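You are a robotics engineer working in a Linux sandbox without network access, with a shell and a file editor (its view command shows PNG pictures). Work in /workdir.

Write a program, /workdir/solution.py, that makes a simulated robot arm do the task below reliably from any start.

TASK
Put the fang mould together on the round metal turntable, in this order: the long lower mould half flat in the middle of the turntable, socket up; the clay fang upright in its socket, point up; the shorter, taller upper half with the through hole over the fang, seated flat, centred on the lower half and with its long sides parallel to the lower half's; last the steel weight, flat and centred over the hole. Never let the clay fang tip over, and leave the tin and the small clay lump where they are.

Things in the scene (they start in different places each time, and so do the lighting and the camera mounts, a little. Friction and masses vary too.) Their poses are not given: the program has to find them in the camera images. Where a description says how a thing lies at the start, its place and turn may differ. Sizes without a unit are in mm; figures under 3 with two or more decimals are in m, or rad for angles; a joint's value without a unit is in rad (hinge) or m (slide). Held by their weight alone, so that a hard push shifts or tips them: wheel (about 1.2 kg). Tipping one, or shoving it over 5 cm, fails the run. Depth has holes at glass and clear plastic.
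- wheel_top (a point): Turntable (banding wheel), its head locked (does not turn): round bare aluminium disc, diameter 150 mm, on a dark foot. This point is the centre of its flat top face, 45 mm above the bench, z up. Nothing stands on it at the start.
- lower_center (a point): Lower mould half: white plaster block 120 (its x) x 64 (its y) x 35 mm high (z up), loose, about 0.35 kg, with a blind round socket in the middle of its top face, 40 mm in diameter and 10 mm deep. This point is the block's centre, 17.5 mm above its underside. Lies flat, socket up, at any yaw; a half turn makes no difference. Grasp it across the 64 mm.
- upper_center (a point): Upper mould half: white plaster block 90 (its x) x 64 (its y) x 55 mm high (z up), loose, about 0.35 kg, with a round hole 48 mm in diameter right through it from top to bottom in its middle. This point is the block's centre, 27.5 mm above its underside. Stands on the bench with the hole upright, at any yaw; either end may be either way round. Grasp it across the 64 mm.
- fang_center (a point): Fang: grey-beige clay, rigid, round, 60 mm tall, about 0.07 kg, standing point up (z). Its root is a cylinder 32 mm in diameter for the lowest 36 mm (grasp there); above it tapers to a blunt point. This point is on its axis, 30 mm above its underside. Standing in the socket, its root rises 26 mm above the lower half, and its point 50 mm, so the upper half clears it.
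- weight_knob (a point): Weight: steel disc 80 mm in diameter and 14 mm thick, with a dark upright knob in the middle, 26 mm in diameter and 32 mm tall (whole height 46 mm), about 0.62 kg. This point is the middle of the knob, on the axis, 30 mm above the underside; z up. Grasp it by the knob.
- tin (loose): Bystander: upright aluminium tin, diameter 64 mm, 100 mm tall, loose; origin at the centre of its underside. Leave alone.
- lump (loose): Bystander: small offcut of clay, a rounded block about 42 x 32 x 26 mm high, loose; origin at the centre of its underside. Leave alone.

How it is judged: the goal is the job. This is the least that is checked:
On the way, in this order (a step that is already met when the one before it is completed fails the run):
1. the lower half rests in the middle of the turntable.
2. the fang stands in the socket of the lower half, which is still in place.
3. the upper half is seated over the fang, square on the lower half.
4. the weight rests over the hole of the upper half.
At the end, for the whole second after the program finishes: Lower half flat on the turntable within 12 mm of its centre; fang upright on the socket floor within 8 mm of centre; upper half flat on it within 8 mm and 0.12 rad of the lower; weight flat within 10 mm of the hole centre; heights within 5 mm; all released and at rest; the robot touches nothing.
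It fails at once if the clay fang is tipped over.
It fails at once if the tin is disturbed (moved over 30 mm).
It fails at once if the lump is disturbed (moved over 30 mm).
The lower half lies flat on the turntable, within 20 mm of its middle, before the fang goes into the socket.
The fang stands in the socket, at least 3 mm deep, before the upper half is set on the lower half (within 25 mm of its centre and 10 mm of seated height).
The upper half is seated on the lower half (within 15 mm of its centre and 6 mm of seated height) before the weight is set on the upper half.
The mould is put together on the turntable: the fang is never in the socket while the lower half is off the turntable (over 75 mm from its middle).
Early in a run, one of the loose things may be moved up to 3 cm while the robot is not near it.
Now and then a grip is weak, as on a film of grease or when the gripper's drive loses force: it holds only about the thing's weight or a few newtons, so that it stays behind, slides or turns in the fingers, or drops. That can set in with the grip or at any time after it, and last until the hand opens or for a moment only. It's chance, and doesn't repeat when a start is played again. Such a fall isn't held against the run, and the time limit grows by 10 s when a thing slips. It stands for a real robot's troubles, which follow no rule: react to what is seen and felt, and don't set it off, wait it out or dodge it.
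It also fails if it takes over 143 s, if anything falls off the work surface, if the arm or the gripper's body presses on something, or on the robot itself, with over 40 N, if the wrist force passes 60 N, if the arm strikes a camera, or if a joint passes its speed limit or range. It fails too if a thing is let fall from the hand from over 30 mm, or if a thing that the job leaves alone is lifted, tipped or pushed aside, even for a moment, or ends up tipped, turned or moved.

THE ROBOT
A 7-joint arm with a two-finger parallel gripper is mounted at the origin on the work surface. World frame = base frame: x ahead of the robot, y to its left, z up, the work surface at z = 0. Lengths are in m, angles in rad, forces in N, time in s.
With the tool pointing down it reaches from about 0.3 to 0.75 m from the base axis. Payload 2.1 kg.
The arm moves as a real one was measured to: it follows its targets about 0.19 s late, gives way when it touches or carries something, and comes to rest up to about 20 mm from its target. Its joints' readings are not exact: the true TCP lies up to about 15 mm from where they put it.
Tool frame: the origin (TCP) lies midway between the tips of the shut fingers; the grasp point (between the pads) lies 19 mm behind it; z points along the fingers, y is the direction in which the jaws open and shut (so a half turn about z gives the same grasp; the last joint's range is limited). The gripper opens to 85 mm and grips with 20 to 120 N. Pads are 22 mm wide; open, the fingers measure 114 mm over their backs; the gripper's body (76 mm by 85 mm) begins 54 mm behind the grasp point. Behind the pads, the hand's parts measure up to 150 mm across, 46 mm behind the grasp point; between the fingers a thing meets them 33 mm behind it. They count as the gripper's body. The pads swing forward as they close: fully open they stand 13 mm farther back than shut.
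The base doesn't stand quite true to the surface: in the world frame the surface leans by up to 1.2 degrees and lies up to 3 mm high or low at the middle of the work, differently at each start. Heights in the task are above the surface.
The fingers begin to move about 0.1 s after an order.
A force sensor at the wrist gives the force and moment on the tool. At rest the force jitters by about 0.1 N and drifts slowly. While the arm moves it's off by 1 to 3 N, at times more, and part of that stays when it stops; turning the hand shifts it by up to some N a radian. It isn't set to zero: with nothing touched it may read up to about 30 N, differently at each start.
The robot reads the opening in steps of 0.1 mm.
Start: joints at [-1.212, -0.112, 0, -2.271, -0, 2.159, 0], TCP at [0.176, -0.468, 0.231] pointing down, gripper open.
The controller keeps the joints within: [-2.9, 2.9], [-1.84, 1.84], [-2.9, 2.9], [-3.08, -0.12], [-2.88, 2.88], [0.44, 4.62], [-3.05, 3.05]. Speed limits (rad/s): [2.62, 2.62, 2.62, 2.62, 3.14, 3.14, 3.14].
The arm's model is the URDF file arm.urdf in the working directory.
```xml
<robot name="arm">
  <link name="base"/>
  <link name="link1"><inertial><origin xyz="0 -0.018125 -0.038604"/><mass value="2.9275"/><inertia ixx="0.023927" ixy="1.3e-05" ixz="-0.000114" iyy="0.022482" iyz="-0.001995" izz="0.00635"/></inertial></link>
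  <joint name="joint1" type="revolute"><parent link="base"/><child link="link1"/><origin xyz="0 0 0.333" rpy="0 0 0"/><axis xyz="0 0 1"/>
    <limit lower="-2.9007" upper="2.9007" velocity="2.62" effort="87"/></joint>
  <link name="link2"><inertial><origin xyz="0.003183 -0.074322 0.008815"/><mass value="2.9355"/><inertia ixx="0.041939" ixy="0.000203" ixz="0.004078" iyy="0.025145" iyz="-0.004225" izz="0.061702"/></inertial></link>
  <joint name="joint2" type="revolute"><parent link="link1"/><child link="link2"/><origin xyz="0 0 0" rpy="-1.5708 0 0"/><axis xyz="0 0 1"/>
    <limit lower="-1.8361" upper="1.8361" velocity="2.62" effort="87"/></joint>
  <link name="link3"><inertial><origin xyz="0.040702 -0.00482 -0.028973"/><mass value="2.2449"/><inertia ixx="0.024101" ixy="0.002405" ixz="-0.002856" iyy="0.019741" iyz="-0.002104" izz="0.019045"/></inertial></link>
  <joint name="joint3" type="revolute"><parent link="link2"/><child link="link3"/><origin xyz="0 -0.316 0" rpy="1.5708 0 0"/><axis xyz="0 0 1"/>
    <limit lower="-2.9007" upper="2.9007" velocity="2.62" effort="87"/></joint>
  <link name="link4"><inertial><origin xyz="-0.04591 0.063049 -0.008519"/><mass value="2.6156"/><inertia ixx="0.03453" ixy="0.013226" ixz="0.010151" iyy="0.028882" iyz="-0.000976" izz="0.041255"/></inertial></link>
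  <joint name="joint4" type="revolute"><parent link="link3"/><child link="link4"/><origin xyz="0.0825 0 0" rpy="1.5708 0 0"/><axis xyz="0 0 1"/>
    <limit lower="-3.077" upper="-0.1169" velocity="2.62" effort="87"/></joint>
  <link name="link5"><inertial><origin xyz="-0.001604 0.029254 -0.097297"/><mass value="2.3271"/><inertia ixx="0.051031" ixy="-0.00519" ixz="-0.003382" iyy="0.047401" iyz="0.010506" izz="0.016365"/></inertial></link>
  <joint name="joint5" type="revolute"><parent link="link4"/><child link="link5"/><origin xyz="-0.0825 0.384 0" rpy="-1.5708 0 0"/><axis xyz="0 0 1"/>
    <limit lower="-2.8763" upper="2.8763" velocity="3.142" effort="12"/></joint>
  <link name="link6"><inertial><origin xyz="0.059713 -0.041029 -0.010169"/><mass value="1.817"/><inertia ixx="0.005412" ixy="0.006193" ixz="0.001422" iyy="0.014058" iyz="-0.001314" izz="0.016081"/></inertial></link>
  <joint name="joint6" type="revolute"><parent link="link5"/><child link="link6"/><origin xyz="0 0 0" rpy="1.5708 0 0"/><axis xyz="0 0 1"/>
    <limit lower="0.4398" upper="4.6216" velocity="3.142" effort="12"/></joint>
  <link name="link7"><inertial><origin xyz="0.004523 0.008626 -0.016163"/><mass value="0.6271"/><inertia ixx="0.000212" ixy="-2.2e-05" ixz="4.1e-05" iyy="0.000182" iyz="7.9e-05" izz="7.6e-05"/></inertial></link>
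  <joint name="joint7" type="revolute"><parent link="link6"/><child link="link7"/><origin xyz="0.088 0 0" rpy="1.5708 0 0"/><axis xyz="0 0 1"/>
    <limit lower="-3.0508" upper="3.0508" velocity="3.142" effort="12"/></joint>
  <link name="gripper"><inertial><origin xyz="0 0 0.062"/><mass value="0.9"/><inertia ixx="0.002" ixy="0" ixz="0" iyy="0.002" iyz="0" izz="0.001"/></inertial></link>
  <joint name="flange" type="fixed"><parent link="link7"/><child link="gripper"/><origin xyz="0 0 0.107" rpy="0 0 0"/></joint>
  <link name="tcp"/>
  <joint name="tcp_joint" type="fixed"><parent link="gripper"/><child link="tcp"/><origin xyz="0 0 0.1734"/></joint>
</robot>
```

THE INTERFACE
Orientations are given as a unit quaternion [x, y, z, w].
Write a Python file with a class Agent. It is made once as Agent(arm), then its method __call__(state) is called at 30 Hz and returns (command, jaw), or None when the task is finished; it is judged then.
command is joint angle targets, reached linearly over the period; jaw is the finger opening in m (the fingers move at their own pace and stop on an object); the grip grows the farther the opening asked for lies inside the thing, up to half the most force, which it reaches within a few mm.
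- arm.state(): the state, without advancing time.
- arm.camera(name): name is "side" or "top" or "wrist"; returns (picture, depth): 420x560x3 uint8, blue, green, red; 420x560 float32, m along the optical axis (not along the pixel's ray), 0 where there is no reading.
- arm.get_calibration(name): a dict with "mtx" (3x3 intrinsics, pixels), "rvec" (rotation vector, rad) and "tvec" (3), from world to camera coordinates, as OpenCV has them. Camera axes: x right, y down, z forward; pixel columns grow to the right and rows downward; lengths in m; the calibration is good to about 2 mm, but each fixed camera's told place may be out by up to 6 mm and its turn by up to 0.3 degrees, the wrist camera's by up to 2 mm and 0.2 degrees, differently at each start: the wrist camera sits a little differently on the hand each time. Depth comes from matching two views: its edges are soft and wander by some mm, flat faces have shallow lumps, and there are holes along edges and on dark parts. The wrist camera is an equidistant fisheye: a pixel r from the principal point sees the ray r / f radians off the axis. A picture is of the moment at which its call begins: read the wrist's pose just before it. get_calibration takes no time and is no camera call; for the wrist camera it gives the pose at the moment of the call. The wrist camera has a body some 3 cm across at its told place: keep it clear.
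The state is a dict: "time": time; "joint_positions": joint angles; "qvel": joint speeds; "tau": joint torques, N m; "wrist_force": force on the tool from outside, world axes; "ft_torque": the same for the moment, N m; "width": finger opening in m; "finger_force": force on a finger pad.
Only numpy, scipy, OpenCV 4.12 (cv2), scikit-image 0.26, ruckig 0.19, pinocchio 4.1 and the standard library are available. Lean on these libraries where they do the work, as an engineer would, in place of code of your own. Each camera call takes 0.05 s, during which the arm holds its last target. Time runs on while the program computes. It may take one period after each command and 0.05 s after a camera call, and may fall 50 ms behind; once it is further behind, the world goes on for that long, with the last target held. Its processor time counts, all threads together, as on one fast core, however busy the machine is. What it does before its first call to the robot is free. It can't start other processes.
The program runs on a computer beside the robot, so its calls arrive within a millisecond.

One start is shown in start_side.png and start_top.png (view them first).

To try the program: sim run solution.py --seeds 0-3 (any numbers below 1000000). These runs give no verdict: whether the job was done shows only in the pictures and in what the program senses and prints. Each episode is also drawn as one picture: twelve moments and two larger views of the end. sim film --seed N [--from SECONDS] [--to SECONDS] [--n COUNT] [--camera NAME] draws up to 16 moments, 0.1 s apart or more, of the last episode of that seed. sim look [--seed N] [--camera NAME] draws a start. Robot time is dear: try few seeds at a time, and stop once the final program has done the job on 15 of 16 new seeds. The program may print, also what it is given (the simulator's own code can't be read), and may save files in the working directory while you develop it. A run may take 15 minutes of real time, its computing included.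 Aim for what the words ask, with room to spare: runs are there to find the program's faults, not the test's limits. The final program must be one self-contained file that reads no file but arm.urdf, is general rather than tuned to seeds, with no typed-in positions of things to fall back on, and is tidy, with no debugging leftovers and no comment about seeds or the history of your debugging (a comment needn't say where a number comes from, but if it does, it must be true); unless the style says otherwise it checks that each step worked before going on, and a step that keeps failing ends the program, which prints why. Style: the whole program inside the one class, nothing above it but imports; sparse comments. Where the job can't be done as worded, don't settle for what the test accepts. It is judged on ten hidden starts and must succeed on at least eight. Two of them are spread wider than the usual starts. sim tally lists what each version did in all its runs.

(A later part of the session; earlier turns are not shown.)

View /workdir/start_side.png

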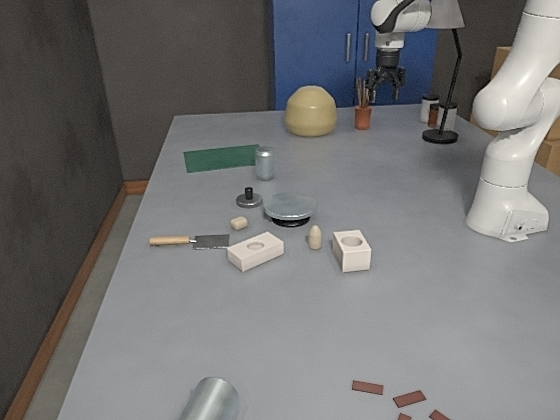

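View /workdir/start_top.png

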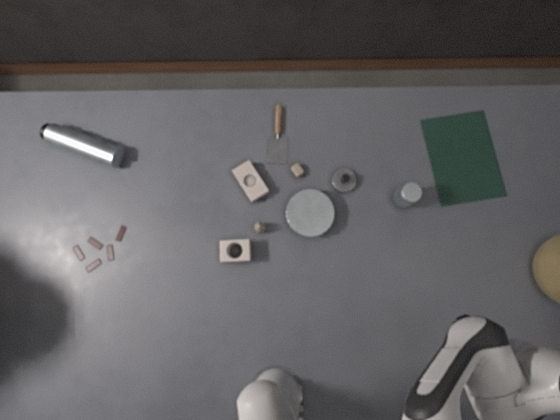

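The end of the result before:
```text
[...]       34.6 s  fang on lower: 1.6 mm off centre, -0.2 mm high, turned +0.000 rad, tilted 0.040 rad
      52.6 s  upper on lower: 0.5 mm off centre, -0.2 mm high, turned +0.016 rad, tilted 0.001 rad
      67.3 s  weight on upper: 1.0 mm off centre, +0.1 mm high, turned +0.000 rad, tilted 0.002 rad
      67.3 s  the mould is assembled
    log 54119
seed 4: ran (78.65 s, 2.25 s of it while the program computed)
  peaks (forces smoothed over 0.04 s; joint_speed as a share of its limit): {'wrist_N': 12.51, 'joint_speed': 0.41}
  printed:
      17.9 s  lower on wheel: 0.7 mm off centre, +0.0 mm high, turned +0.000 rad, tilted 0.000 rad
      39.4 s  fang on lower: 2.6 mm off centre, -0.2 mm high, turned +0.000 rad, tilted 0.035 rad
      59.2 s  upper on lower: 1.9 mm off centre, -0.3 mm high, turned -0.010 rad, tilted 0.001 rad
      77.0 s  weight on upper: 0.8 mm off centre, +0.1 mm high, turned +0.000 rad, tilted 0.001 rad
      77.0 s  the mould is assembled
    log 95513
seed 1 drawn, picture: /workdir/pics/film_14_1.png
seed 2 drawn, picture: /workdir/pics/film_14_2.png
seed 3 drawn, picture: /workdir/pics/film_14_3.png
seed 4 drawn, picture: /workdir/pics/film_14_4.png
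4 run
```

```bash
cd /workdir; cat > an.py <<'E'
import pickle,sys,numpy as np,pinocchio as pin,cv2
np.set_printoptions(precision=1,suppress=True,linewidth=170)
m=pin.buildModelFromUrdf('arm.urdf');d=m.createData();f=m.getFrameId('tcp')
def fk(q): pin.framesForwardKinematics(m,d,q);return d.oMf[f].copy()
L,V,F=pickle.load(open(f'd/r{sys.argv[1]}.pkl','rb'))
if len(sys.argv)>2:
    a,b,k=map(float,sys.argv[2:5])
    for st,r,c,j,h in [l for l in L if a<=l[0]['time']<=b][::int(k)]:
        p=fk(st['joint_positions']).translation
        print('%.2f'%st['time'],p*1e3,(p-fk(r).translation)*1e3,st['wrist_force']-L[0][0]['wrist_force'],'jaw %.1f w %.1f ff %.1f'%(j*1e3,st['width']*1e3,st['finger_force']),h)
else:
    for i,n,g,r,held in F:
        H=fk(V[i][0]['joint_positions'])
        if r is None: print(i,n,'None');continue
        T=pin.SE3(r);R=H.actInv(T)
        print(i,'%.1f'%V[i][0]['time'],n,'H' if held else ' ',T.translation*1e3,'in hand',R.translation*1e3,R.rotation[:2,2]*1e3,'w',round(V[i][0]['width']*1e3,1))
E
python an.py 697910; python an.py 697910 6.4 11.5 2; python an.py 95513 | grep -n -B1 -A1 fang
```

View /workdir/pics/film_14_1.png

```text
2 3.4 lower   [494.4 -93.2   5.5] in hand [-2.4 -8.  96.1] [-29.4  11.7] w 85.0
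3 4.6 lower   [494.7 -90.8   5.6] in hand [ 6.5 -0.1 46.8] [ 3.5 -0.9] w 85.0
4 5.9 lower H [494.5 -89.5   5.4] in hand [9.  0.1 5.2] [0.9 0.8] w 85.0
5 lower None
5 8.3 lower H [493.4 -89.9   5.5] in hand [10.3  2.1 20.3] [ 1.2 -3.4] w 63.5
6 12.8 lower   [493.  -92.9   5.3] in hand [-23.4   1.1  79.6] [-3.6 -4.9] w 85.0
7 13.9 lower   [493.4 -91.3   5.5] in hand [-3.1 -0.6 46.7] [2.9 0.3] w 85.0
8 15.3 lower H [493.2 -89.9   5.3] in hand [-1.8 -0.3  5.2] [1.3 0.8] w 85.0
9 17.6 lower H [490.9 -89.9  18.3] in hand [-0.3  1.9  5.9] [ 1.1 -4.2] w 62.9
10 21.9 lower H [331.6 358.4  68.8] in hand [-0.3  2.   5.9] [ 1.1 -3.7] w 62.9
11 23.1 wheel   [348.5 345.5   6.8] in hand [-38.1   7.8  87.5] [-26.7   0.1] w 62.9
12 25.1 lower H [348.3 345.3  60. ] in hand [-0.2  2.   5.9] [ 0.5 -3.4] w 62.9
12 25.1 wheel   [347.  347.5   7.6] in hand [-2.9  0.8 58.3] [ 3.7 -1. ] w 62.9
13 25.8 lower H [346.5 346.9  60. ] in hand [-0.2  2.1  5.9] [ 1.1 -3.5] w 62.9
13 25.8 wheel   [347.1 347.6   7.6] in hand [-0.3  1.5 58.3] [ 0.3 -2.1] w 62.9
14 29.2 lower   [350.1 345.3  52.4] in hand [-22.9   2.7 106.5] [ -0.6 -10. ] w 85.0
14 29.2 wheel   [349.9 344.9   7.4] in hand [-23.4   3.6 151.5] [-0.6 -9.7] w 85.0
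16 33.1 fang   [ 333.4 -367.2    8.2] in hand [ -7.4 -12.5 120.7] [-17.3  21.5] w 85.0
17 34.9 fang   [ 335.9 -367.8    8.4] in hand [ 1.1 -0.6 71.9] [  1.  -12.2] w 62.0
18 36.5 fang H [ 336.8 -366.3    8.4] in hand [-0.6  0.1 14.8] [-0.3  1.4] w 62.0
19 39.0 fang H [ 336.5 -366.7   22.7] in hand [-0.3  2.3 14.9] [  5.4 -11.7] w 30.0
20 47.8 fang H [349.7 345.8 109.6] in hand [-0.4  2.1 14.9] [ 9.5 -7.1] w 30.0
20 47.8 lower   [350.8 347.7  52.8] in hand [ 1.2  1.6 71.8] [ 2.1 -9.5] w 30.0
21 48.8 fang H [350.8 347.8  93.4] in hand [-0.4  1.9 14.9] [ 5.6 -1.6] w 30.0
21 48.8 lower   [350.4 348.   52.8] in hand [-1.2  1.5 55.5] [ 9.4 -6.2] w 30.0
22 52.8 fang   [355.5 347.2  77.4] in hand [-24.7   3.4 131.7] [-28.3  -3.9] w 85.0
22 52.8 lower   [354.2 346.1  52.8] in hand [-26.8   3.3 156.3] [ 7.9 -6.1] w 85.0
24 55.9 upper   [688.6  71.9   4.3] in hand [  5.   -5.3 113.6] [-37.9  14.8] w 85.0
25 57.0 upper   [688.2  73.8   4.5] in hand [ 5.5  2.8 67.4] [ 2.9 -2.7] w 85.0
26 58.4 upper H [687.5  75.6   4.3] in hand [ 7.7  1.6 18. ] [1.6 0.8] w 85.0
27 60.9 upper H [687.   74.9  17.4] in hand [10.4  2.  18.4] [ 0.5 -1.4] w 63.2
28 65.5 upper H [354.  346.4 159.9] in hand [10.4  1.9 18.3] [ 0.6 -0.2] w 63.2
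28 65.5 lower   [350.7 346.   53.3] in hand [  6.4   4.3 124.8] [ 1.1 -3.4] w 63.2
29 68.2 upper H [350.6 347.   96.4] in hand [10.3  1.9 18.3] [1.  0.4] w 63.2
29 68.2 lower   [348.7 347.3  53. ] in hand [ 8.1  2.5 61.7] [1.5 0.5] w 63.2
30 71.8 upper   [353.2 344.1  87.6] in hand [-21.4   2.2 125.9] [-0.5 -3.5] w 85.0
30 71.8 lower   [351.9 344.2  52.7] in hand [-22.9   2.8 160.8] [-0.5 -3.2] w 85.0
32 75.2 weight   [ 628.5 -164.5    5.1] in hand [ -2.1  13.9 103.9] [-32.7 -19. ] w 85.0
33 76.7 weight   [ 626.8 -161.5    5.3] in hand [-4.2  2.5 57.8] [ 3.7 -0.6] w 56.0
34 78.0 weight H [ 626.8 -160.     5.1] in hand [-1.5  1.5 19.2] [0.7 0.9] w 56.0
35 80.5 weight H [ 626.5 -160.1   19.9] in hand [-0.2  2.1 19. ] [-2.9  0. ] w 24.3
36 86.2 weight H [352.4 344.9 164.6] in hand [-0.2  2.  19. ] [-2.5 -1.4] w 24.3
36 86.2 upper   [352.4 345.4  88.1] in hand [-0.9  1.5 95.5] [-3.5  1.7] w 24.3
37 87.2 weight H [351.5 345.6 150.3] in hand [-0.3  2.1 19. ] [-3.8 -0.7] w 24.3
37 87.2 upper   [351.7 345.8  88. ] in hand [-0.6  2.  81.3] [-2.9 -0.6] w 24.3
38 90.6 weight   [354.9 343.  142.7] in hand [-21.4   1.8 116.9] [-5.6 -3.8] w 85.0
38 90.6 upper   [355.  342.9  87.7] in hand [-21.8   2.  171.9] [-5.1 -4.3] w 85.0
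6.41 [492.6 -80.1  10.2] [-0.2 -0.6 -0.1] [-0.8 -0.2  0.2] jaw 85.0 w 85.0 ff 0.0 None
6.47 [492.6 -80.1  10.2] [-0.2 -0.6 -0.1] [-0.4  0.1  0.2] jaw 85.0 w 85.0 ff 0.0 None
6.54 [492.6 -80.1  10.2] [-0.2 -0.6 -0.1] [-0.9  0.  -0. ] jaw 82.0 w 85.0 ff 0.0 None
6.61 [492.6 -80.1  10.2] [-0.2 -0.6 -0.1] [-0.6  0.   0. ] jaw 79.0 w 85.0 ff 0.0 None
6.67 [492.6 -80.1  10.2] [-0.2 -0.6 -0.1] [-0.5 -0.2 -0.2] jaw 76.0 w 82.2 ff 0.0 None
6.74 [492.6 -80.1  10.2] [-0.2 -0.6 -0.1] [-0.6 -0.2  0.2] jaw 73.0 w 79.2 ff 0.0 None
6.81 [492.6 -80.1  10.2] [-0.2 -0.6 -0.1] [-0.5  0.1 -0.1] jaw 70.0 w 76.2 ff 0.0 None
6.88 [492.6 -80.1  10.2] [-0.2 -0.6 -0.1] [-0.6  0.1  0.1] jaw 67.0 w 73.2 ff 0.0 None
6.94 [492.6 -80.1  10.2] [-0.2 -0.6 -0.1] [-0.4  0.1  0. ] jaw 64.0 w 70.2 ff 0.0 None
7.01 [492.8 -80.1  10.3] [ 0.1 -0.5  0. ] [ 0.5 -0.3  1. ] jaw 61.0 w 67.1 ff 0.4 None
7.08 [493.6 -79.8  10.5] [ 0.9 -0.3  0.3] [ 1.  -0.3  1.5] jaw 58.0 w 64.2 ff 0.5 None
7.14 [493.9 -79.8  11.1] [ 1.2 -0.3  0.8] [-0.6 -0.2  5.5] jaw 55.0 w 62.9 ff 69.8 None
7.21 [493.9 -79.8  11.1] [ 1.2 -0.3  0.8] [-0.1 -0.7  0.9] jaw 54.0 w 62.9 ff 69.0 None
7.28 [493.9 -79.8  11.1] [ 1.1 -0.3  0.8] [ 0.1 -0.7  0.7] jaw 54.0 w 62.9 ff 69.0 None
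7.34 [493.9 -79.8  11.1] [ 1.1 -0.3  0.8] [ 0.1 -0.3  0.6] jaw 54.0 w 62.9 ff 69.0 lower
7.41 [493.7 -79.8  10.8] [ 0.9 -0.3  0.5] [ 0.9 -0.7  1. ] jaw 54.0 w 63.7 ff 18.9 lower
7.47 [493.7 -79.8  10.8] [ 0.9 -0.3  0.5] [ 0.4 -0.3  0.3] jaw 54.0 w 63.7 ff 17.2 lower
7.54 [493.7 -79.8  10.9] [ 0.9 -0.3  0.1] [-0.1 -0.4 -1.5] jaw 54.0 w 63.7 ff 17.0 lower
7.61 [493.7 -79.7  11.4] [ 1.  -0.2 -0.5] [-0.3 -0.4 -1.8] jaw 54.0 w 63.7 ff 16.8 lower
7.67 [493.7 -79.4  12.7] [ 0.9  0.1 -0.8] [-0.3 -0.9 -1.7] jaw 54.0 w 63.7 ff 16.1 lower
7.74 [493.6 -79.1  14.8] [ 0.9  0.4 -0.7] [-0.6 -0.7 -0.7] jaw 54.0 w 63.7 ff 14.9 lower
7.81 [493.6 -78.8  17.6] [ 0.9  0.7 -0.2] [-0.7  0.1 -0.9] jaw 54.0 w 63.7 ff 13.5 lower
7.88 [493.6 -78.7  20.6] [0.8 0.8 0.6] [-0.5 -0.  -1.3] jaw 54.0 w 63.7 ff 12.2 lower
7.94 [493.6 -78.8  23.2] [0.9 0.7 1.3] [-0.1 -0.4 -0.7] jaw 54.0 w 63.6 ff 15.3 lower
8.01 [493.6 -78.9  24.9] [0.9 0.6 1.7] [-0.4  0.1 -0.9] jaw 54.0 w 63.5 ff 16.8 lower
8.07 [493.7 -79.   25.6] [0.9 0.5 1.6] [-0.1  0.1 -1. ] jaw 54.0 w 63.5 ff 17.0 lower
8.14 [493.7 -79.   25.6] [0.9 0.5 1.4] [-0.1  0.2  0.2] jaw 54.0 w 63.5 ff 17.1 lower
8.21 [493.7 -79.   25.6] [0.9 0.5 1.4] [-0.4  0.2 -0.2] jaw 54.0 w 63.5 ff 17.1 lower
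8.28 [493.7 -79.   25.6] [-0.  0. -0.] [-0.4  0.2 -0.2] jaw 54.0 w 63.5 ff 17.1 lower
8.45 [493.7 -79.   25.6] [-0. -0. -0.] [-0.1  0.4 -0.1] jaw 54.0 w 63.5 ff 17.1 lower
8.52 [493.7 -79.   25.5] [0.2 0.1 0.9] [-0.9 -0.2  1.6] jaw 54.0 w 63.5 ff 17.3 lower
8.58 [493.7 -79.   25.5] [0.5 0.3 2. ] [-0.6 -0.2  0.1] jaw 54.0 w 63.5 ff 17.2 lower
8.65 [493.7 -79.1  25.4] [0.7 0.4 3. ] [-0.8  0.   1.5] jaw 54.0 w 63.5 ff 17.4 lower
8.72 [493.6 -79.1  25.3] [0.9 0.5 3.9] [-0.6  0.1  1.6] jaw 54.0 w 63.5 ff 17.5 lower
8.78 [493.6 -79.2  24.7] [0.9 0.3 4.4] [-0.5  0.2  1.8] jaw 54.0 w 63.5 ff 18.1 lower
8.85 [493.7 -79.5  23.5] [0.9 0.1 4.3] [-0.2  0.   1.9] jaw 54.0 w 63.5 ff 19.0 lower
8.92 [493.7 -79.7  21.9] [ 1.  -0.2  3.8] [-0.9  0.2  1.7] jaw 54.0 w 63.5 ff 20.2 lower
8.98 [493.7 -79.9  20.1] [ 1.  -0.3  3.1] [-0.4  0.1  1.8] jaw 54.0 w 63.5 ff 21.6 lower
9.05 [493.7 -79.9  18.4] [ 1.  -0.3  2.5] [ 0.3 -0.2  1.4] jaw 54.0 w 63.6 ff 18.3 lower
9.12 [493.7 -79.8  16.9] [ 0.9 -0.2  2. ] [-0.1 -0.4  1.7] jaw 54.0 w 63.6 ff 17.2 lower
9.18 [493.6 -79.7  15.5] [ 0.9 -0.2  1.7] [ 0.3 -0.2  1.7] jaw 54.0 w 63.7 ff 17.0 lower
9.25 [493.6 -79.7  14.3] [ 0.9 -0.2  1.5] [0.6 0.3 1.7] jaw 54.0 w 63.7 ff 17.0 lower
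9.32 [493.6 -79.8  13.2] [ 0.9 -0.3  1.5] [0.2 0.4 1.4] jaw 54.0 w 63.7 ff 17.0 lower
9.38 [493.6 -79.8  12.2] [ 0.9 -0.3  1.5] [-0.2 -0.1  1.6] jaw 54.0 w 63.7 ff 17.0 lower
9.45 [493.6 -79.8  11.1] [ 0.9 -0.3  1.6] [0.1 0.  1.7] jaw 54.0 w 63.7 ff 17.0 lower
9.52 [493.6 -79.8  10.1] [ 0.8 -0.3  1.6] [0.2 0.  1.8] jaw 54.0 w 63.7 ff 17.0 lower
9.58 [493.6 -79.8   8.9] [ 0.8 -0.3  1.5] [0.1 0.3 2. ] jaw 54.0 w 63.7 ff 17.0 lower
9.65 [493.6 -79.7   7.6] [ 0.8 -0.2  1.3] [ 0.6 -0.2  1.7] jaw 54.0 w 63.7 ff 17.0 lower
9.72 [493.5 -79.7   6.4] [ 0.8 -0.1  1.1] [0.8 0.  1.8] jaw 54.0 w 63.7 ff 17.0 lower
9.78 [493.5 -79.7   5.1] [ 0.8 -0.1  1. ] [ 0.5 -0.2  1.8] jaw 54.0 w 63.8 ff 17.0 lower
9.85 [493.5 -79.7   3.9] [ 0.8 -0.1  0.9] [ 0.1 -0.   1.9] jaw 54.0 w 63.8 ff 17.0 lower
9.92 [493.5 -79.7   2.8] [ 0.8 -0.2  0.8] [ 0.  -0.1  1.4] jaw 54.0 w 63.8 ff 17.0 lower
9.98 [493.5 -79.7   1.7] [ 0.7 -0.1  0.8] [0.4 0.2 1.4] jaw 54.0 w 63.8 ff 17.0 lower
10.05 [493.5 -79.6   0.6] [ 0.7 -0.1  0.8] [0.8 0.2 1.9] jaw 54.0 w 63.8 ff 17.0 lower
10.12 [493.5 -79.6  -0.5] [-0.   0.  -0.5] [ 0.7 -0.2  1.5] jaw 54.0 w 63.8 ff 17.0 None
10.18 [493.7 -79.7  -0.5] [ 0.2 -0.1 -0.6] [-0.2 -0.   3.8] jaw 63.0 w 64.0 ff 8.2 None
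10.25 [493.7 -79.7  -0.5] [ 0.2 -0.1 -0.6] [-0.1 -0.4  3.4] jaw 67.0 w 64.0 ff 8.3 None
10.32 [493.7 -79.7  -0. ] [ 0.2 -0.1 -0.1] [ 1.9 -0.5 -1.6] jaw 71.0 w 63.3 ff 67.9 None
10.38 [492.7 -79.6  -0.4] [-0.7  0.  -0.4] [ 0.2 -0.3  0.4] jaw 75.0 w 66.7 ff 0.0 None
10.45 [491.4 -79.4  -1.1] [-2.1  0.2 -1.2] [-0.4  0.   0.7] jaw 79.0 w 70.7 ff 0.0 None
10.52 [490.7 -79.2  -1.7] [-2.8  0.4 -1.8] [ 0.4 -0.4  0.5] jaw 83.0 w 74.7 ff 0.0 None
10.58 [490.6 -79.2  -1.9] [-2.9  0.4 -2. ] [-0.2 -0.1 -0. ] jaw 84.0 w 78.7 ff 0.0 None
10.65 [490.6 -79.2  -1.9] [-2.9  0.4 -2. ] [-0.1  0.2  0.3] jaw 84.0 w 82.7 ff 0.0 None
10.72 [490.6 -79.2  -1.9] [-2.8  0.4 -2. ] [-0.4  0.1  0.1] jaw 84.0 w 84.0 ff 0.0 None
10.78 [490.8 -79.2  -1.8] [-2.7  0.4 -2. ] [-0.2  0.5 -0.1] jaw 84.0 w 84.0 ff 0.0 None
10.85 [491.2 -79.3  -1.6] [-2.3  0.3 -2.7] [-0.3  0.3  0.1] jaw 84.0 w 84.0 ff 0.0 None
10.92 [491.8 -79.2  -0.8] [-1.7  0.4 -4. ] [-0.1  0.1 -0.4] jaw 84.0 w 84.0 ff 0.0 None
10.98 [492.4 -79.    1.4] [-1.   0.6 -5.2] [-0.3 -0.2 -0.4] jaw 84.0 w 84.0 ff 0.0 None
11.05 [492.8 -79.1   5.3] [-0.7  0.5 -5.8] [-0.9  0.  -0.3] jaw 84.0 w 84.0 ff 0.0 None
11.12 [493.1 -79.3  11.1] [-0.4  0.3 -5.6] [-0.2 -0.3 -0.4] jaw 84.0 w 84.0 ff 0.0 None
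11.18 [493.4 -79.7  18. ] [-0.1 -0.1 -4.6] [-0.5 -0.   0.1] jaw 84.0 w 84.0 ff 0.0 None
11.25 [493.7 -79.8  25.3] [ 0.2 -0.2 -3.2] [ 0.1 -0.   0.4] jaw 84.0 w 84.0 ff 0.0 None
11.32 [493.6 -79.8  31.9] [ 0.1 -0.2 -2.2] [-0.2  1.1  0.8] jaw 84.0 w 84.0 ff 0.0 None
11.38 [493.2 -79.6  37. ] [-0.2 -0.  -1.5] [-0.  -0.1  0.8] jaw 84.0 w 84.0 ff 0.0 None
11.45 [492.9 -79.3  40.5] [-0.6  0.3 -1.4] [-0.3 -0.5  0.3] jaw 84.0 w 84.0 ff 0.0 None
12-10 17.9 wheel   [ 410.7 -270.7    8.8] in hand [-26.3   1.1 150.5] [ 5.7 -2. ] w 85.0
13:12 21.1 fang   [426.7 210.3   6.6] in hand [-18.7  18.5 120.8] [-33.4 -48.7] w 85.0
14:13 22.6 fang   [423.5 211.2   6.5] in hand [-5.4 -1.9 72.2] [34.1 -1.2] w 62.0
15:14 24.3 fang H [422.3 211.9   6.1] in hand [-1.2 -0.5 15.3] [0.4 1.5] w 62.0
16:15 26.8 fang H [422.8 211.7  20.6] in hand [-0.1  0.5 14.9] [ 6.7 -4.8] w 30.1
17:16 33.5 fang H [ 410.4 -269.1  111. ] in hand [-0.4  0.1 14.9] [17.4 10.4] w 30.1
18-16 33.5 lower   [ 410.1 -268.1   53.6] in hand [-2.7 -1.5 72.2] [ 7.1 -4.9] w 30.1
19:17 34.6 fang H [ 410.  -268.5   94.5] in hand [ 0.1  1.  14.7] [  4.3 -16.1] w 30.1
20-17 34.6 lower   [ 410.5 -267.2   53.6] in hand [-1.9 -1.6 55.5] [16.9 11.2] w 30.1
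21:18 35.3 fang H [ 410.3 -266.6   94.6] in hand [-0.3  1.  14.7] [ 14.  -16.8] w 30.1
22-18 35.3 lower   [ 410.5 -267.4   53.5] in hand [-0.5  1.3 55.9] [  5.8 -16.3] w 30.1
23:19 39.3 fang   [ 410.8 -272.5   78.3] in hand [-26.4   2.7 131.9] [-19.1 -21.6] w 85.0
24-19 39.3 lower   [ 408.8 -271.5   53.5] in hand [-29.4   3.3 156.6] [ 16.3 -20.8] w 85.0
```

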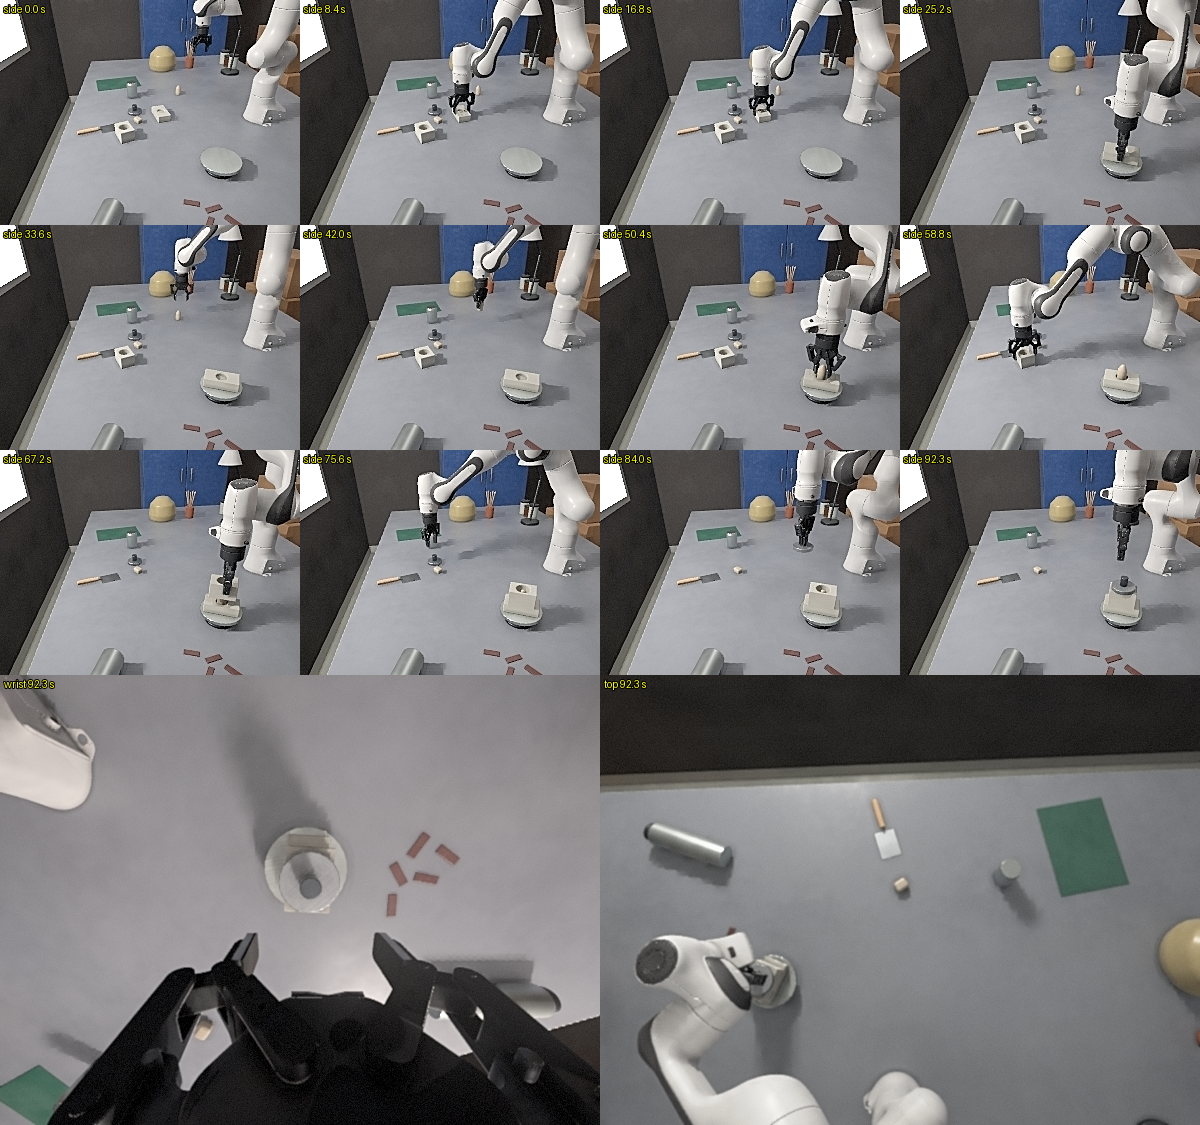

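```bash
cd /workdir; cat > an2.py <<'E'
import pickle,sys,glob,numpy as np,pinocchio as pin,itertools
np.set_printoptions(precision=1,suppress=True,linewidth=170)
m=pin.buildModelFromUrdf('arm.urdf');d=m.createData();f=m.getFrameId('tcp')
def fk(q): pin.framesForwardKinematics(m,d,q);return d.oMf[f].translation.copy()
for t in sys.argv[1:]:
    L,V,F=pickle.load(open(f'd/r{t}.pkl','rb'));print(t)
    for h,g in itertools.groupby(L,key=lambda l:l[4]):
        g=list(g);e=np.array([fk(l[0]['joint_positions'])-fk(l[1]) for l in g])*1e3;ff=[l[0]['finger_force'] for l in g];W=np.array([l[0]['wrist_force']-L[0][0]['wrist_force'] for l in g]);i=np.linalg.norm(W,axis=1).argmax()
        print('  %5.1f-%5.1f %-7s'%(g[0][0]['time'],g[-1][0]['time'],h),'err',abs(e).max(0),'ff %.0f..%.0f'%(min(ff),max(ff)),'F',W[i],'at %.1f'%g[i][0]['time'],'q3 %.2f'%max(abs(l[1][2]) for l in g))
E
python an2.py 697910 212689 54119 95513; python an.py 95513 35 38.2 2
```

```text
697910
    0.0-  7.3 None    err [1.3 1.4 2.2] ff 0..70 F [-0.6 -0.2  5.5] at 7.1 q3 0.19
    7.3- 10.1 lower   err [1.1 0.8 4.4] ff 12..69 F [0.5 0.1 2.2] at 9.8 q3 0.05
   10.1- 16.7 None    err [2.9 4.1 5.8] ff 0..69 F [ 0.  -0.3  4. ] at 10.3 q3 0.05
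   16.7- 26.6 lower   err [3.4 6.  6.2] ff 68..69 F [-0.4  3.  -9.6] at 20.1 q3 0.17
   26.6- 38.1 None    err [2.9 3.6 7.4] ff 0..69 F [ 1.5  2.9 -7.2] at 31.0 q3 0.25
   38.1- 50.0 fang    err [1.8 2.6 3.1] ff 59..60 F [-0.4  4.8  4.7] at 50.0 q3 0.14
   50.0- 59.9 None    err [ 3.2  2.7 11.4] ff 0..71 F [ 4.1 -0.1  7.1] at 54.4 q3 0.15
   59.9- 68.9 upper   err [ 5.2  5.8 14.4] ff 70..71 F [ -1.1  -1.2 -12.5] at 63.0 q3 0.11
   68.9- 79.5 None    err [ 3.2  4.2 10.2] ff 0..71 F [-2.   5.2 -5.8] at 73.6 q3 0.18
   79.6- 87.8 weight  err [3.1 5.3 8.3] ff 59..61 F [-1.8  0.5  9.9] at 87.8 q3 0.14
   87.9- 91.0 None    err [2.6 1.3 5.9] ff 0..59 F [2.6 1.2 3.1] at 89.9 q3 0.06
212689
    0.0-  7.2 None    err [1.9 1.8 4.2] ff 0..69 F [1.6 0.8 2.5] at 2.6 q3 0.11
    7.3- 15.8 lower   err [6.  6.  7.6] ff 68..70 F [-3.7  0.3  7.5] at 15.7 q3 0.06
   15.8- 26.8 None    err [ 4.4  5.8 12. ] ff 0..69 F [-1.9 -3.  -9.2] at 20.7 q3 0.08
   26.8- 38.1 fang    err [1.8 3.  6.4] ff 59..61 F [-2.2  0.6  9.2] at 38.1 q3 0.06
   38.1- 47.2 None    err [ 3.4  7.8 12.4] ff 0..71 F [-2.5 -4.8 -8.5] at 42.1 q3 0.12
   47.2- 56.6 upper   err [2.9 5.2 9.7] ff 70..73 F [ -0.4  -2.  -12.9] at 50.4 q3 0.10
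   56.6- 67.0 None    err [2.6 4.5 6.7] ff 0..71 F [-0.6 -5.4 -6.2] at 60.8 q3 0.18
   67.0- 74.2 weight  err [ 2.3  4.8 10.4] ff 59..62 F [ -0.3  -1.8 -15. ] at 70.5 q3 0.14
   74.2- 77.2 None    err [1.4 2.8 6.7] ff 0..60 F [-0.6 -0.1 -4.4] at 74.3 q3 0.05
54119
    0.0-  8.8 None    err [1.6 1.6 2.2] ff 0..69 F [-3.9 -1.  -0.8] at 3.1 q3 0.25
    8.8- 15.7 lower   err [2.3 5.5 7.9] ff 68..69 F [ 0.6  1.7 -9.5] at 11.8 q3 0.12
   15.7- 25.1 None    err [2.4 4.3 9.9] ff 0..69 F [-0.7 -4.5  4.3] at 19.9 q3 0.08
   25.2- 31.7 fang    err [2.2 2.9 4.7] ff 59..60 F [-2.4 -0.5  4.8] at 31.7 q3 0.01
   31.7- 41.1 None    err [3.7 6.2 7.2] ff 0..71 F [-2.   5.4  7.2] at 36.1 q3 0.13
   41.2- 49.6 upper   err [1.4 6.  6.1] ff 69..70 F [-1.7 -1.9 -5.7] at 43.7 q3 0.11
   49.7- 59.3 None    err [5.4 8.  7. ] ff 0..70 F [-3.  -5.   5.2] at 53.7 q3 0.10
   59.3- 64.7 weight  err [ 4.2  4.8 13.1] ff 59..60 F [  1.4   3.2 -11.6] at 61.8 q3 0.07
   64.7- 67.7 None    err [2.2 0.7 6.3] ff 0..60 F [-2.3  0.7 -3.6] at 66.5 q3 0.04
95513
    0.0-  7.1 None    err [2.3 2.  3.8] ff 0..69 F [ 3.1 -0.7  3.7] at 6.9 q3 0.18
    7.1- 15.3 lower   err [ 9.4  3.3 11.2] ff 68..72 F [-4.6  3.5 25.2] at 15.2 q3 0.04
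   15.3- 25.8 None    err [ 3.9  5.  11.3] ff 0..69 F [4.  2.  8.6] at 19.6 q3 0.20
   25.9- 36.5 fang    err [2.  3.4 4.8] ff 59..60 F [-0.5  0.4  5.3] at 36.5 q3 0.11
   36.5- 46.3 None    err [1.8 2.4 7.7] ff 0..71 F [-0.6  0.  -7. ] at 41.0 q3 0.15
   46.3- 55.6 upper   err [2.8 3.9 7.5] ff 70..72 F [-2.8  3.1 12.9] at 55.6 q3 0.18
   55.6- 66.4 None    err [ 7.1  4.5 22.8] ff 0..70 F [ 7.9 -0.5  4.3] at 58.0 q3 0.11
   66.4- 74.3 weight  err [ 4.1 10.1  6.5] ff 59..61 F [ -1.2  -5.2 -13.8] at 69.9 q3 0.08
   74.3- 77.3 None    err [1.4 1.8 6.3] ff 0..60 F [-0.  -0.  -3.7] at 74.3 q3 0.03
35.01 [ 411.8 -264.9  109.3] [ 0.7  0.6 -0. ] [ 0.9 -1.  -0.7] jaw 22.0 w 30.1 ff 59.4 fang
35.08 [ 411.5 -265.1  109.3] [0.4 0.4 0.1] [ 0.9 -1.1 -0.3] jaw 22.0 w 30.1 ff 59.4 fang
35.14 [ 411.4 -265.3  109.4] [0.3 0.2 0.1] [ 0.5 -0.3 -0.5] jaw 22.0 w 30.1 ff 59.4 fang
35.21 [ 411.2 -265.6  109.4] [ 0.1 -0.1  0.1] [ 0.8 -0.8 -0.7] jaw 22.0 w 30.1 ff 59.4 fang
35.27 [ 411.1 -265.7  109.4] [ 0.  -0.3  0.1] [ 0.7 -0.8 -0.8] jaw 22.0 w 30.1 ff 59.4 fang
35.44 [ 411.1 -265.7  109.4] [ 0.  -0.3  0.1] [ 0.8 -0.8 -0.5] jaw 22.0 w 30.1 ff 59.4 fang
35.51 [ 411.  -265.7  109.3] [-0.1 -0.2  0.5] [ 0.8 -0.9  0.4] jaw 22.0 w 30.1 ff 59.4 fang
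35.58 [ 411.  -265.7  108.3] [-0.1 -0.1  0.6] [ 0.7 -0.1 -1. ] jaw 22.0 w 30.1 ff 59.4 fang
35.64 [ 411.  -265.7  107. ] [-0.1 -0.   0.4] [ 0.7 -0.5 -0.5] jaw 22.0 w 30.1 ff 59.4 fang
35.71 [ 411.1 -265.9  105.6] [-0.1 -0.1  0.1] [ 0.5 -0.4 -0.7] jaw 22.0 w 30.1 ff 59.4 fang
35.77 [ 411.1 -265.9  104.3] [-0.1 -0.1 -0.2] [ 0.9  0.2 -0.5] jaw 22.0 w 30.1 ff 59.4 fang
35.84 [ 411.  -265.9  103. ] [-0.3 -0.  -0.3] [ 0.6 -0.4 -0.4] jaw 22.0 w 30.1 ff 59.4 fang
35.91 [ 410.9 -265.8  102. ] [-0.4 -0.  -0.3] [ 0.9 -0.6 -0.6] jaw 22.0 w 30.1 ff 59.4 fang
35.98 [ 411.  -265.9  101.1] [-0.2 -0.1 -0.1] [ 0.7 -0.8 -0.6] jaw 22.0 w 30.1 ff 59.4 fang
36.04 [ 411.2 -266.1  100.3] [-0.  -0.2  0.2] [ 1.2 -0.6 -0.4] jaw 22.0 w 30.1 ff 59.4 fang
36.11 [ 411.3 -266.1   99.3] [ 0.  -0.3  0.3] [ 0.7  0.1 -0.3] jaw 22.0 w 30.1 ff 59.4 fang
36.17 [ 411.3 -266.1   98.2] [-0.  -0.3  0.3] [ 1.1 -0.5 -0.4] jaw 22.0 w 30.1 ff 59.4 fang
36.24 [ 411.1 -266.    97. ] [-0.1 -0.2  0.2] [ 1.3 -0.3 -0.4] jaw 22.0 w 30.1 ff 59.4 fang
36.31 [ 411.  -266.    95.8] [-0.2 -0.2  0. ] [ 1.2 -0.2 -0.5] jaw 22.0 w 30.1 ff 59.4 fang
36.38 [ 411.  -266.    94.7] [-0.2 -0.2 -0. ] [ 0.9 -0.2 -0.1] jaw 22.0 w 30.1 ff 59.4 fang
36.44 [ 411.1 -266.1   93.6] [-0.2 -0.2 -0. ] [ 0.8 -0.4 -0. ] jaw 22.0 w 30.1 ff 59.4 fang
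36.51 [ 411.4 -266.3   93.5] [0. 0. 0.] [ 0.1 -0.   3.3] jaw 22.0 w 30.1 ff 59.8 None
36.58 [ 411.5 -266.3   93.5] [ 0.1 -0.   0. ] [ 0.2 -0.1  2.6] jaw 22.0 w 30.1 ff 59.7 None
36.64 [ 411.5 -266.3   93.5] [ 0.1 -0.   0. ] [ 0.1 -0.1  2.8] jaw 31.1 w 30.1 ff 59.7 None
36.71 [ 411.5 -266.3   93.5] [ 0.1 -0.   0. ] [ 0.1 -0.2  2.7] jaw 35.1 w 30.1 ff 59.7 None
36.77 [ 411.5 -266.3   93.5] [ 0.1 -0.   0. ] [ 0.9 -0.5 -0.9] jaw 39.1 w 31.1 ff 23.7 None
36.84 [ 411.5 -266.3   93.5] [ 0.1 -0.   0. ] [ 0.8 -0.4 -0.1] jaw 43.1 w 34.8 ff 0.0 None
36.91 [ 411.5 -266.3   93.5] [ 0.1 -0.   0. ] [ 1.1 -0.8  0.1] jaw 47.1 w 38.9 ff 0.0 None
36.98 [ 411.5 -266.3   93.5] [ 0.1 -0.   0. ] [ 1.4 -0.5  0.5] jaw 51.1 w 42.9 ff 0.0 None
37.04 [ 411.5 -266.3   93.5] [ 0.1 -0.   0. ] [ 1.1 -0.4  0.3] jaw 52.0 w 46.9 ff 0.0 None
37.11 [ 411.5 -266.3   93.5] [ 0.1 -0.   0. ] [ 1.1 -0.4  0.1] jaw 52.0 w 50.8 ff 0.0 None
37.17 [ 411.5 -266.3   93.5] [ 0.1 -0.   0. ] [ 1.  -0.6  0. ] jaw 52.0 w 52.0 ff 0.0 None
37.24 [ 411.5 -266.3   93.5] [ 0.1 -0.  -0.1] [ 0.9 -0.5 -0.2] jaw 52.0 w 52.0 ff 0.0 None
37.31 [ 411.6 -266.3   93.7] [ 0.1 -0.1 -0.6] [ 0.8 -0.5 -0.6] jaw 52.0 w 52.0 ff 0.0 None
37.38 [ 411.7 -266.4   94.6] [ 0.3 -0.2 -1.4] [ 1.2 -0.4 -0.6] jaw 52.0 w 52.0 ff 0.0 None
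37.44 [ 411.7 -266.4   96.9] [ 0.3 -0.2 -1.9] [ 0.8 -0.3 -0.6] jaw 52.0 w 52.0 ff 0.0 None
37.51 [ 411.8 -266.4  100.7] [ 0.4 -0.2 -2.1] [ 0.7 -1.  -0.2] jaw 52.0 w 52.0 ff 0.0 None
37.58 [ 412.  -266.4  106.1] [ 0.6 -0.1 -1.8] [ 1.  -0.2 -1. ] jaw 52.0 w 52.0 ff 0.0 None
37.64 [ 412.3 -266.3  112.7] [ 0.9  0.  -1.1] [ 1.6 -0.6 -0.3] jaw 52.0 w 52.0 ff 0.0 None
37.71 [ 412.4 -266.1  119.7] [ 1.   0.1 -0.5] [ 1.4 -0.6 -0.7] jaw 52.0 w 52.0 ff 0.0 None
37.77 [ 412.3 -266.   126.8] [0.9 0.2 0. ] [ 1.6 -0.6  0.6] jaw 52.0 w 52.0 ff 0.0 None
37.84 [ 412.  -266.   133.5] [0.6 0.3 0.3] [ 0.5 -0.4  0.7] jaw 52.0 w 52.0 ff 0.0 None
37.91 [ 411.7 -266.   139.4] [0.3 0.2 0.3] [ 0.1 -1.  -0.2] jaw 52.0 w 52.0 ff 0.0 None
37.98 [ 411.5 -266.   144.4] [0.1 0.2 0.2] [ 0.7 -0.5  0.4] jaw 52.0 w 52.0 ff 0.0 None
38.04 [ 411.5 -266.   148.3] [0.1 0.2 0.1] [ 0.6 -0.3  0.1] jaw 52.0 w 52.0 ff 0.0 None
38.11 [ 411.5 -266.1  151. ] [ 0.1  0.2 -0. ] [ 0.8 -0.7  0.6] jaw 52.0 w 52.0 ff 0.0 None
38.17 [ 411.5 -266.1  152.6] [ 0.1  0.2 -0.1] [ 0.7 -0.6  0.1] jaw 52.0 w 52.0 ff 0.0 None
```

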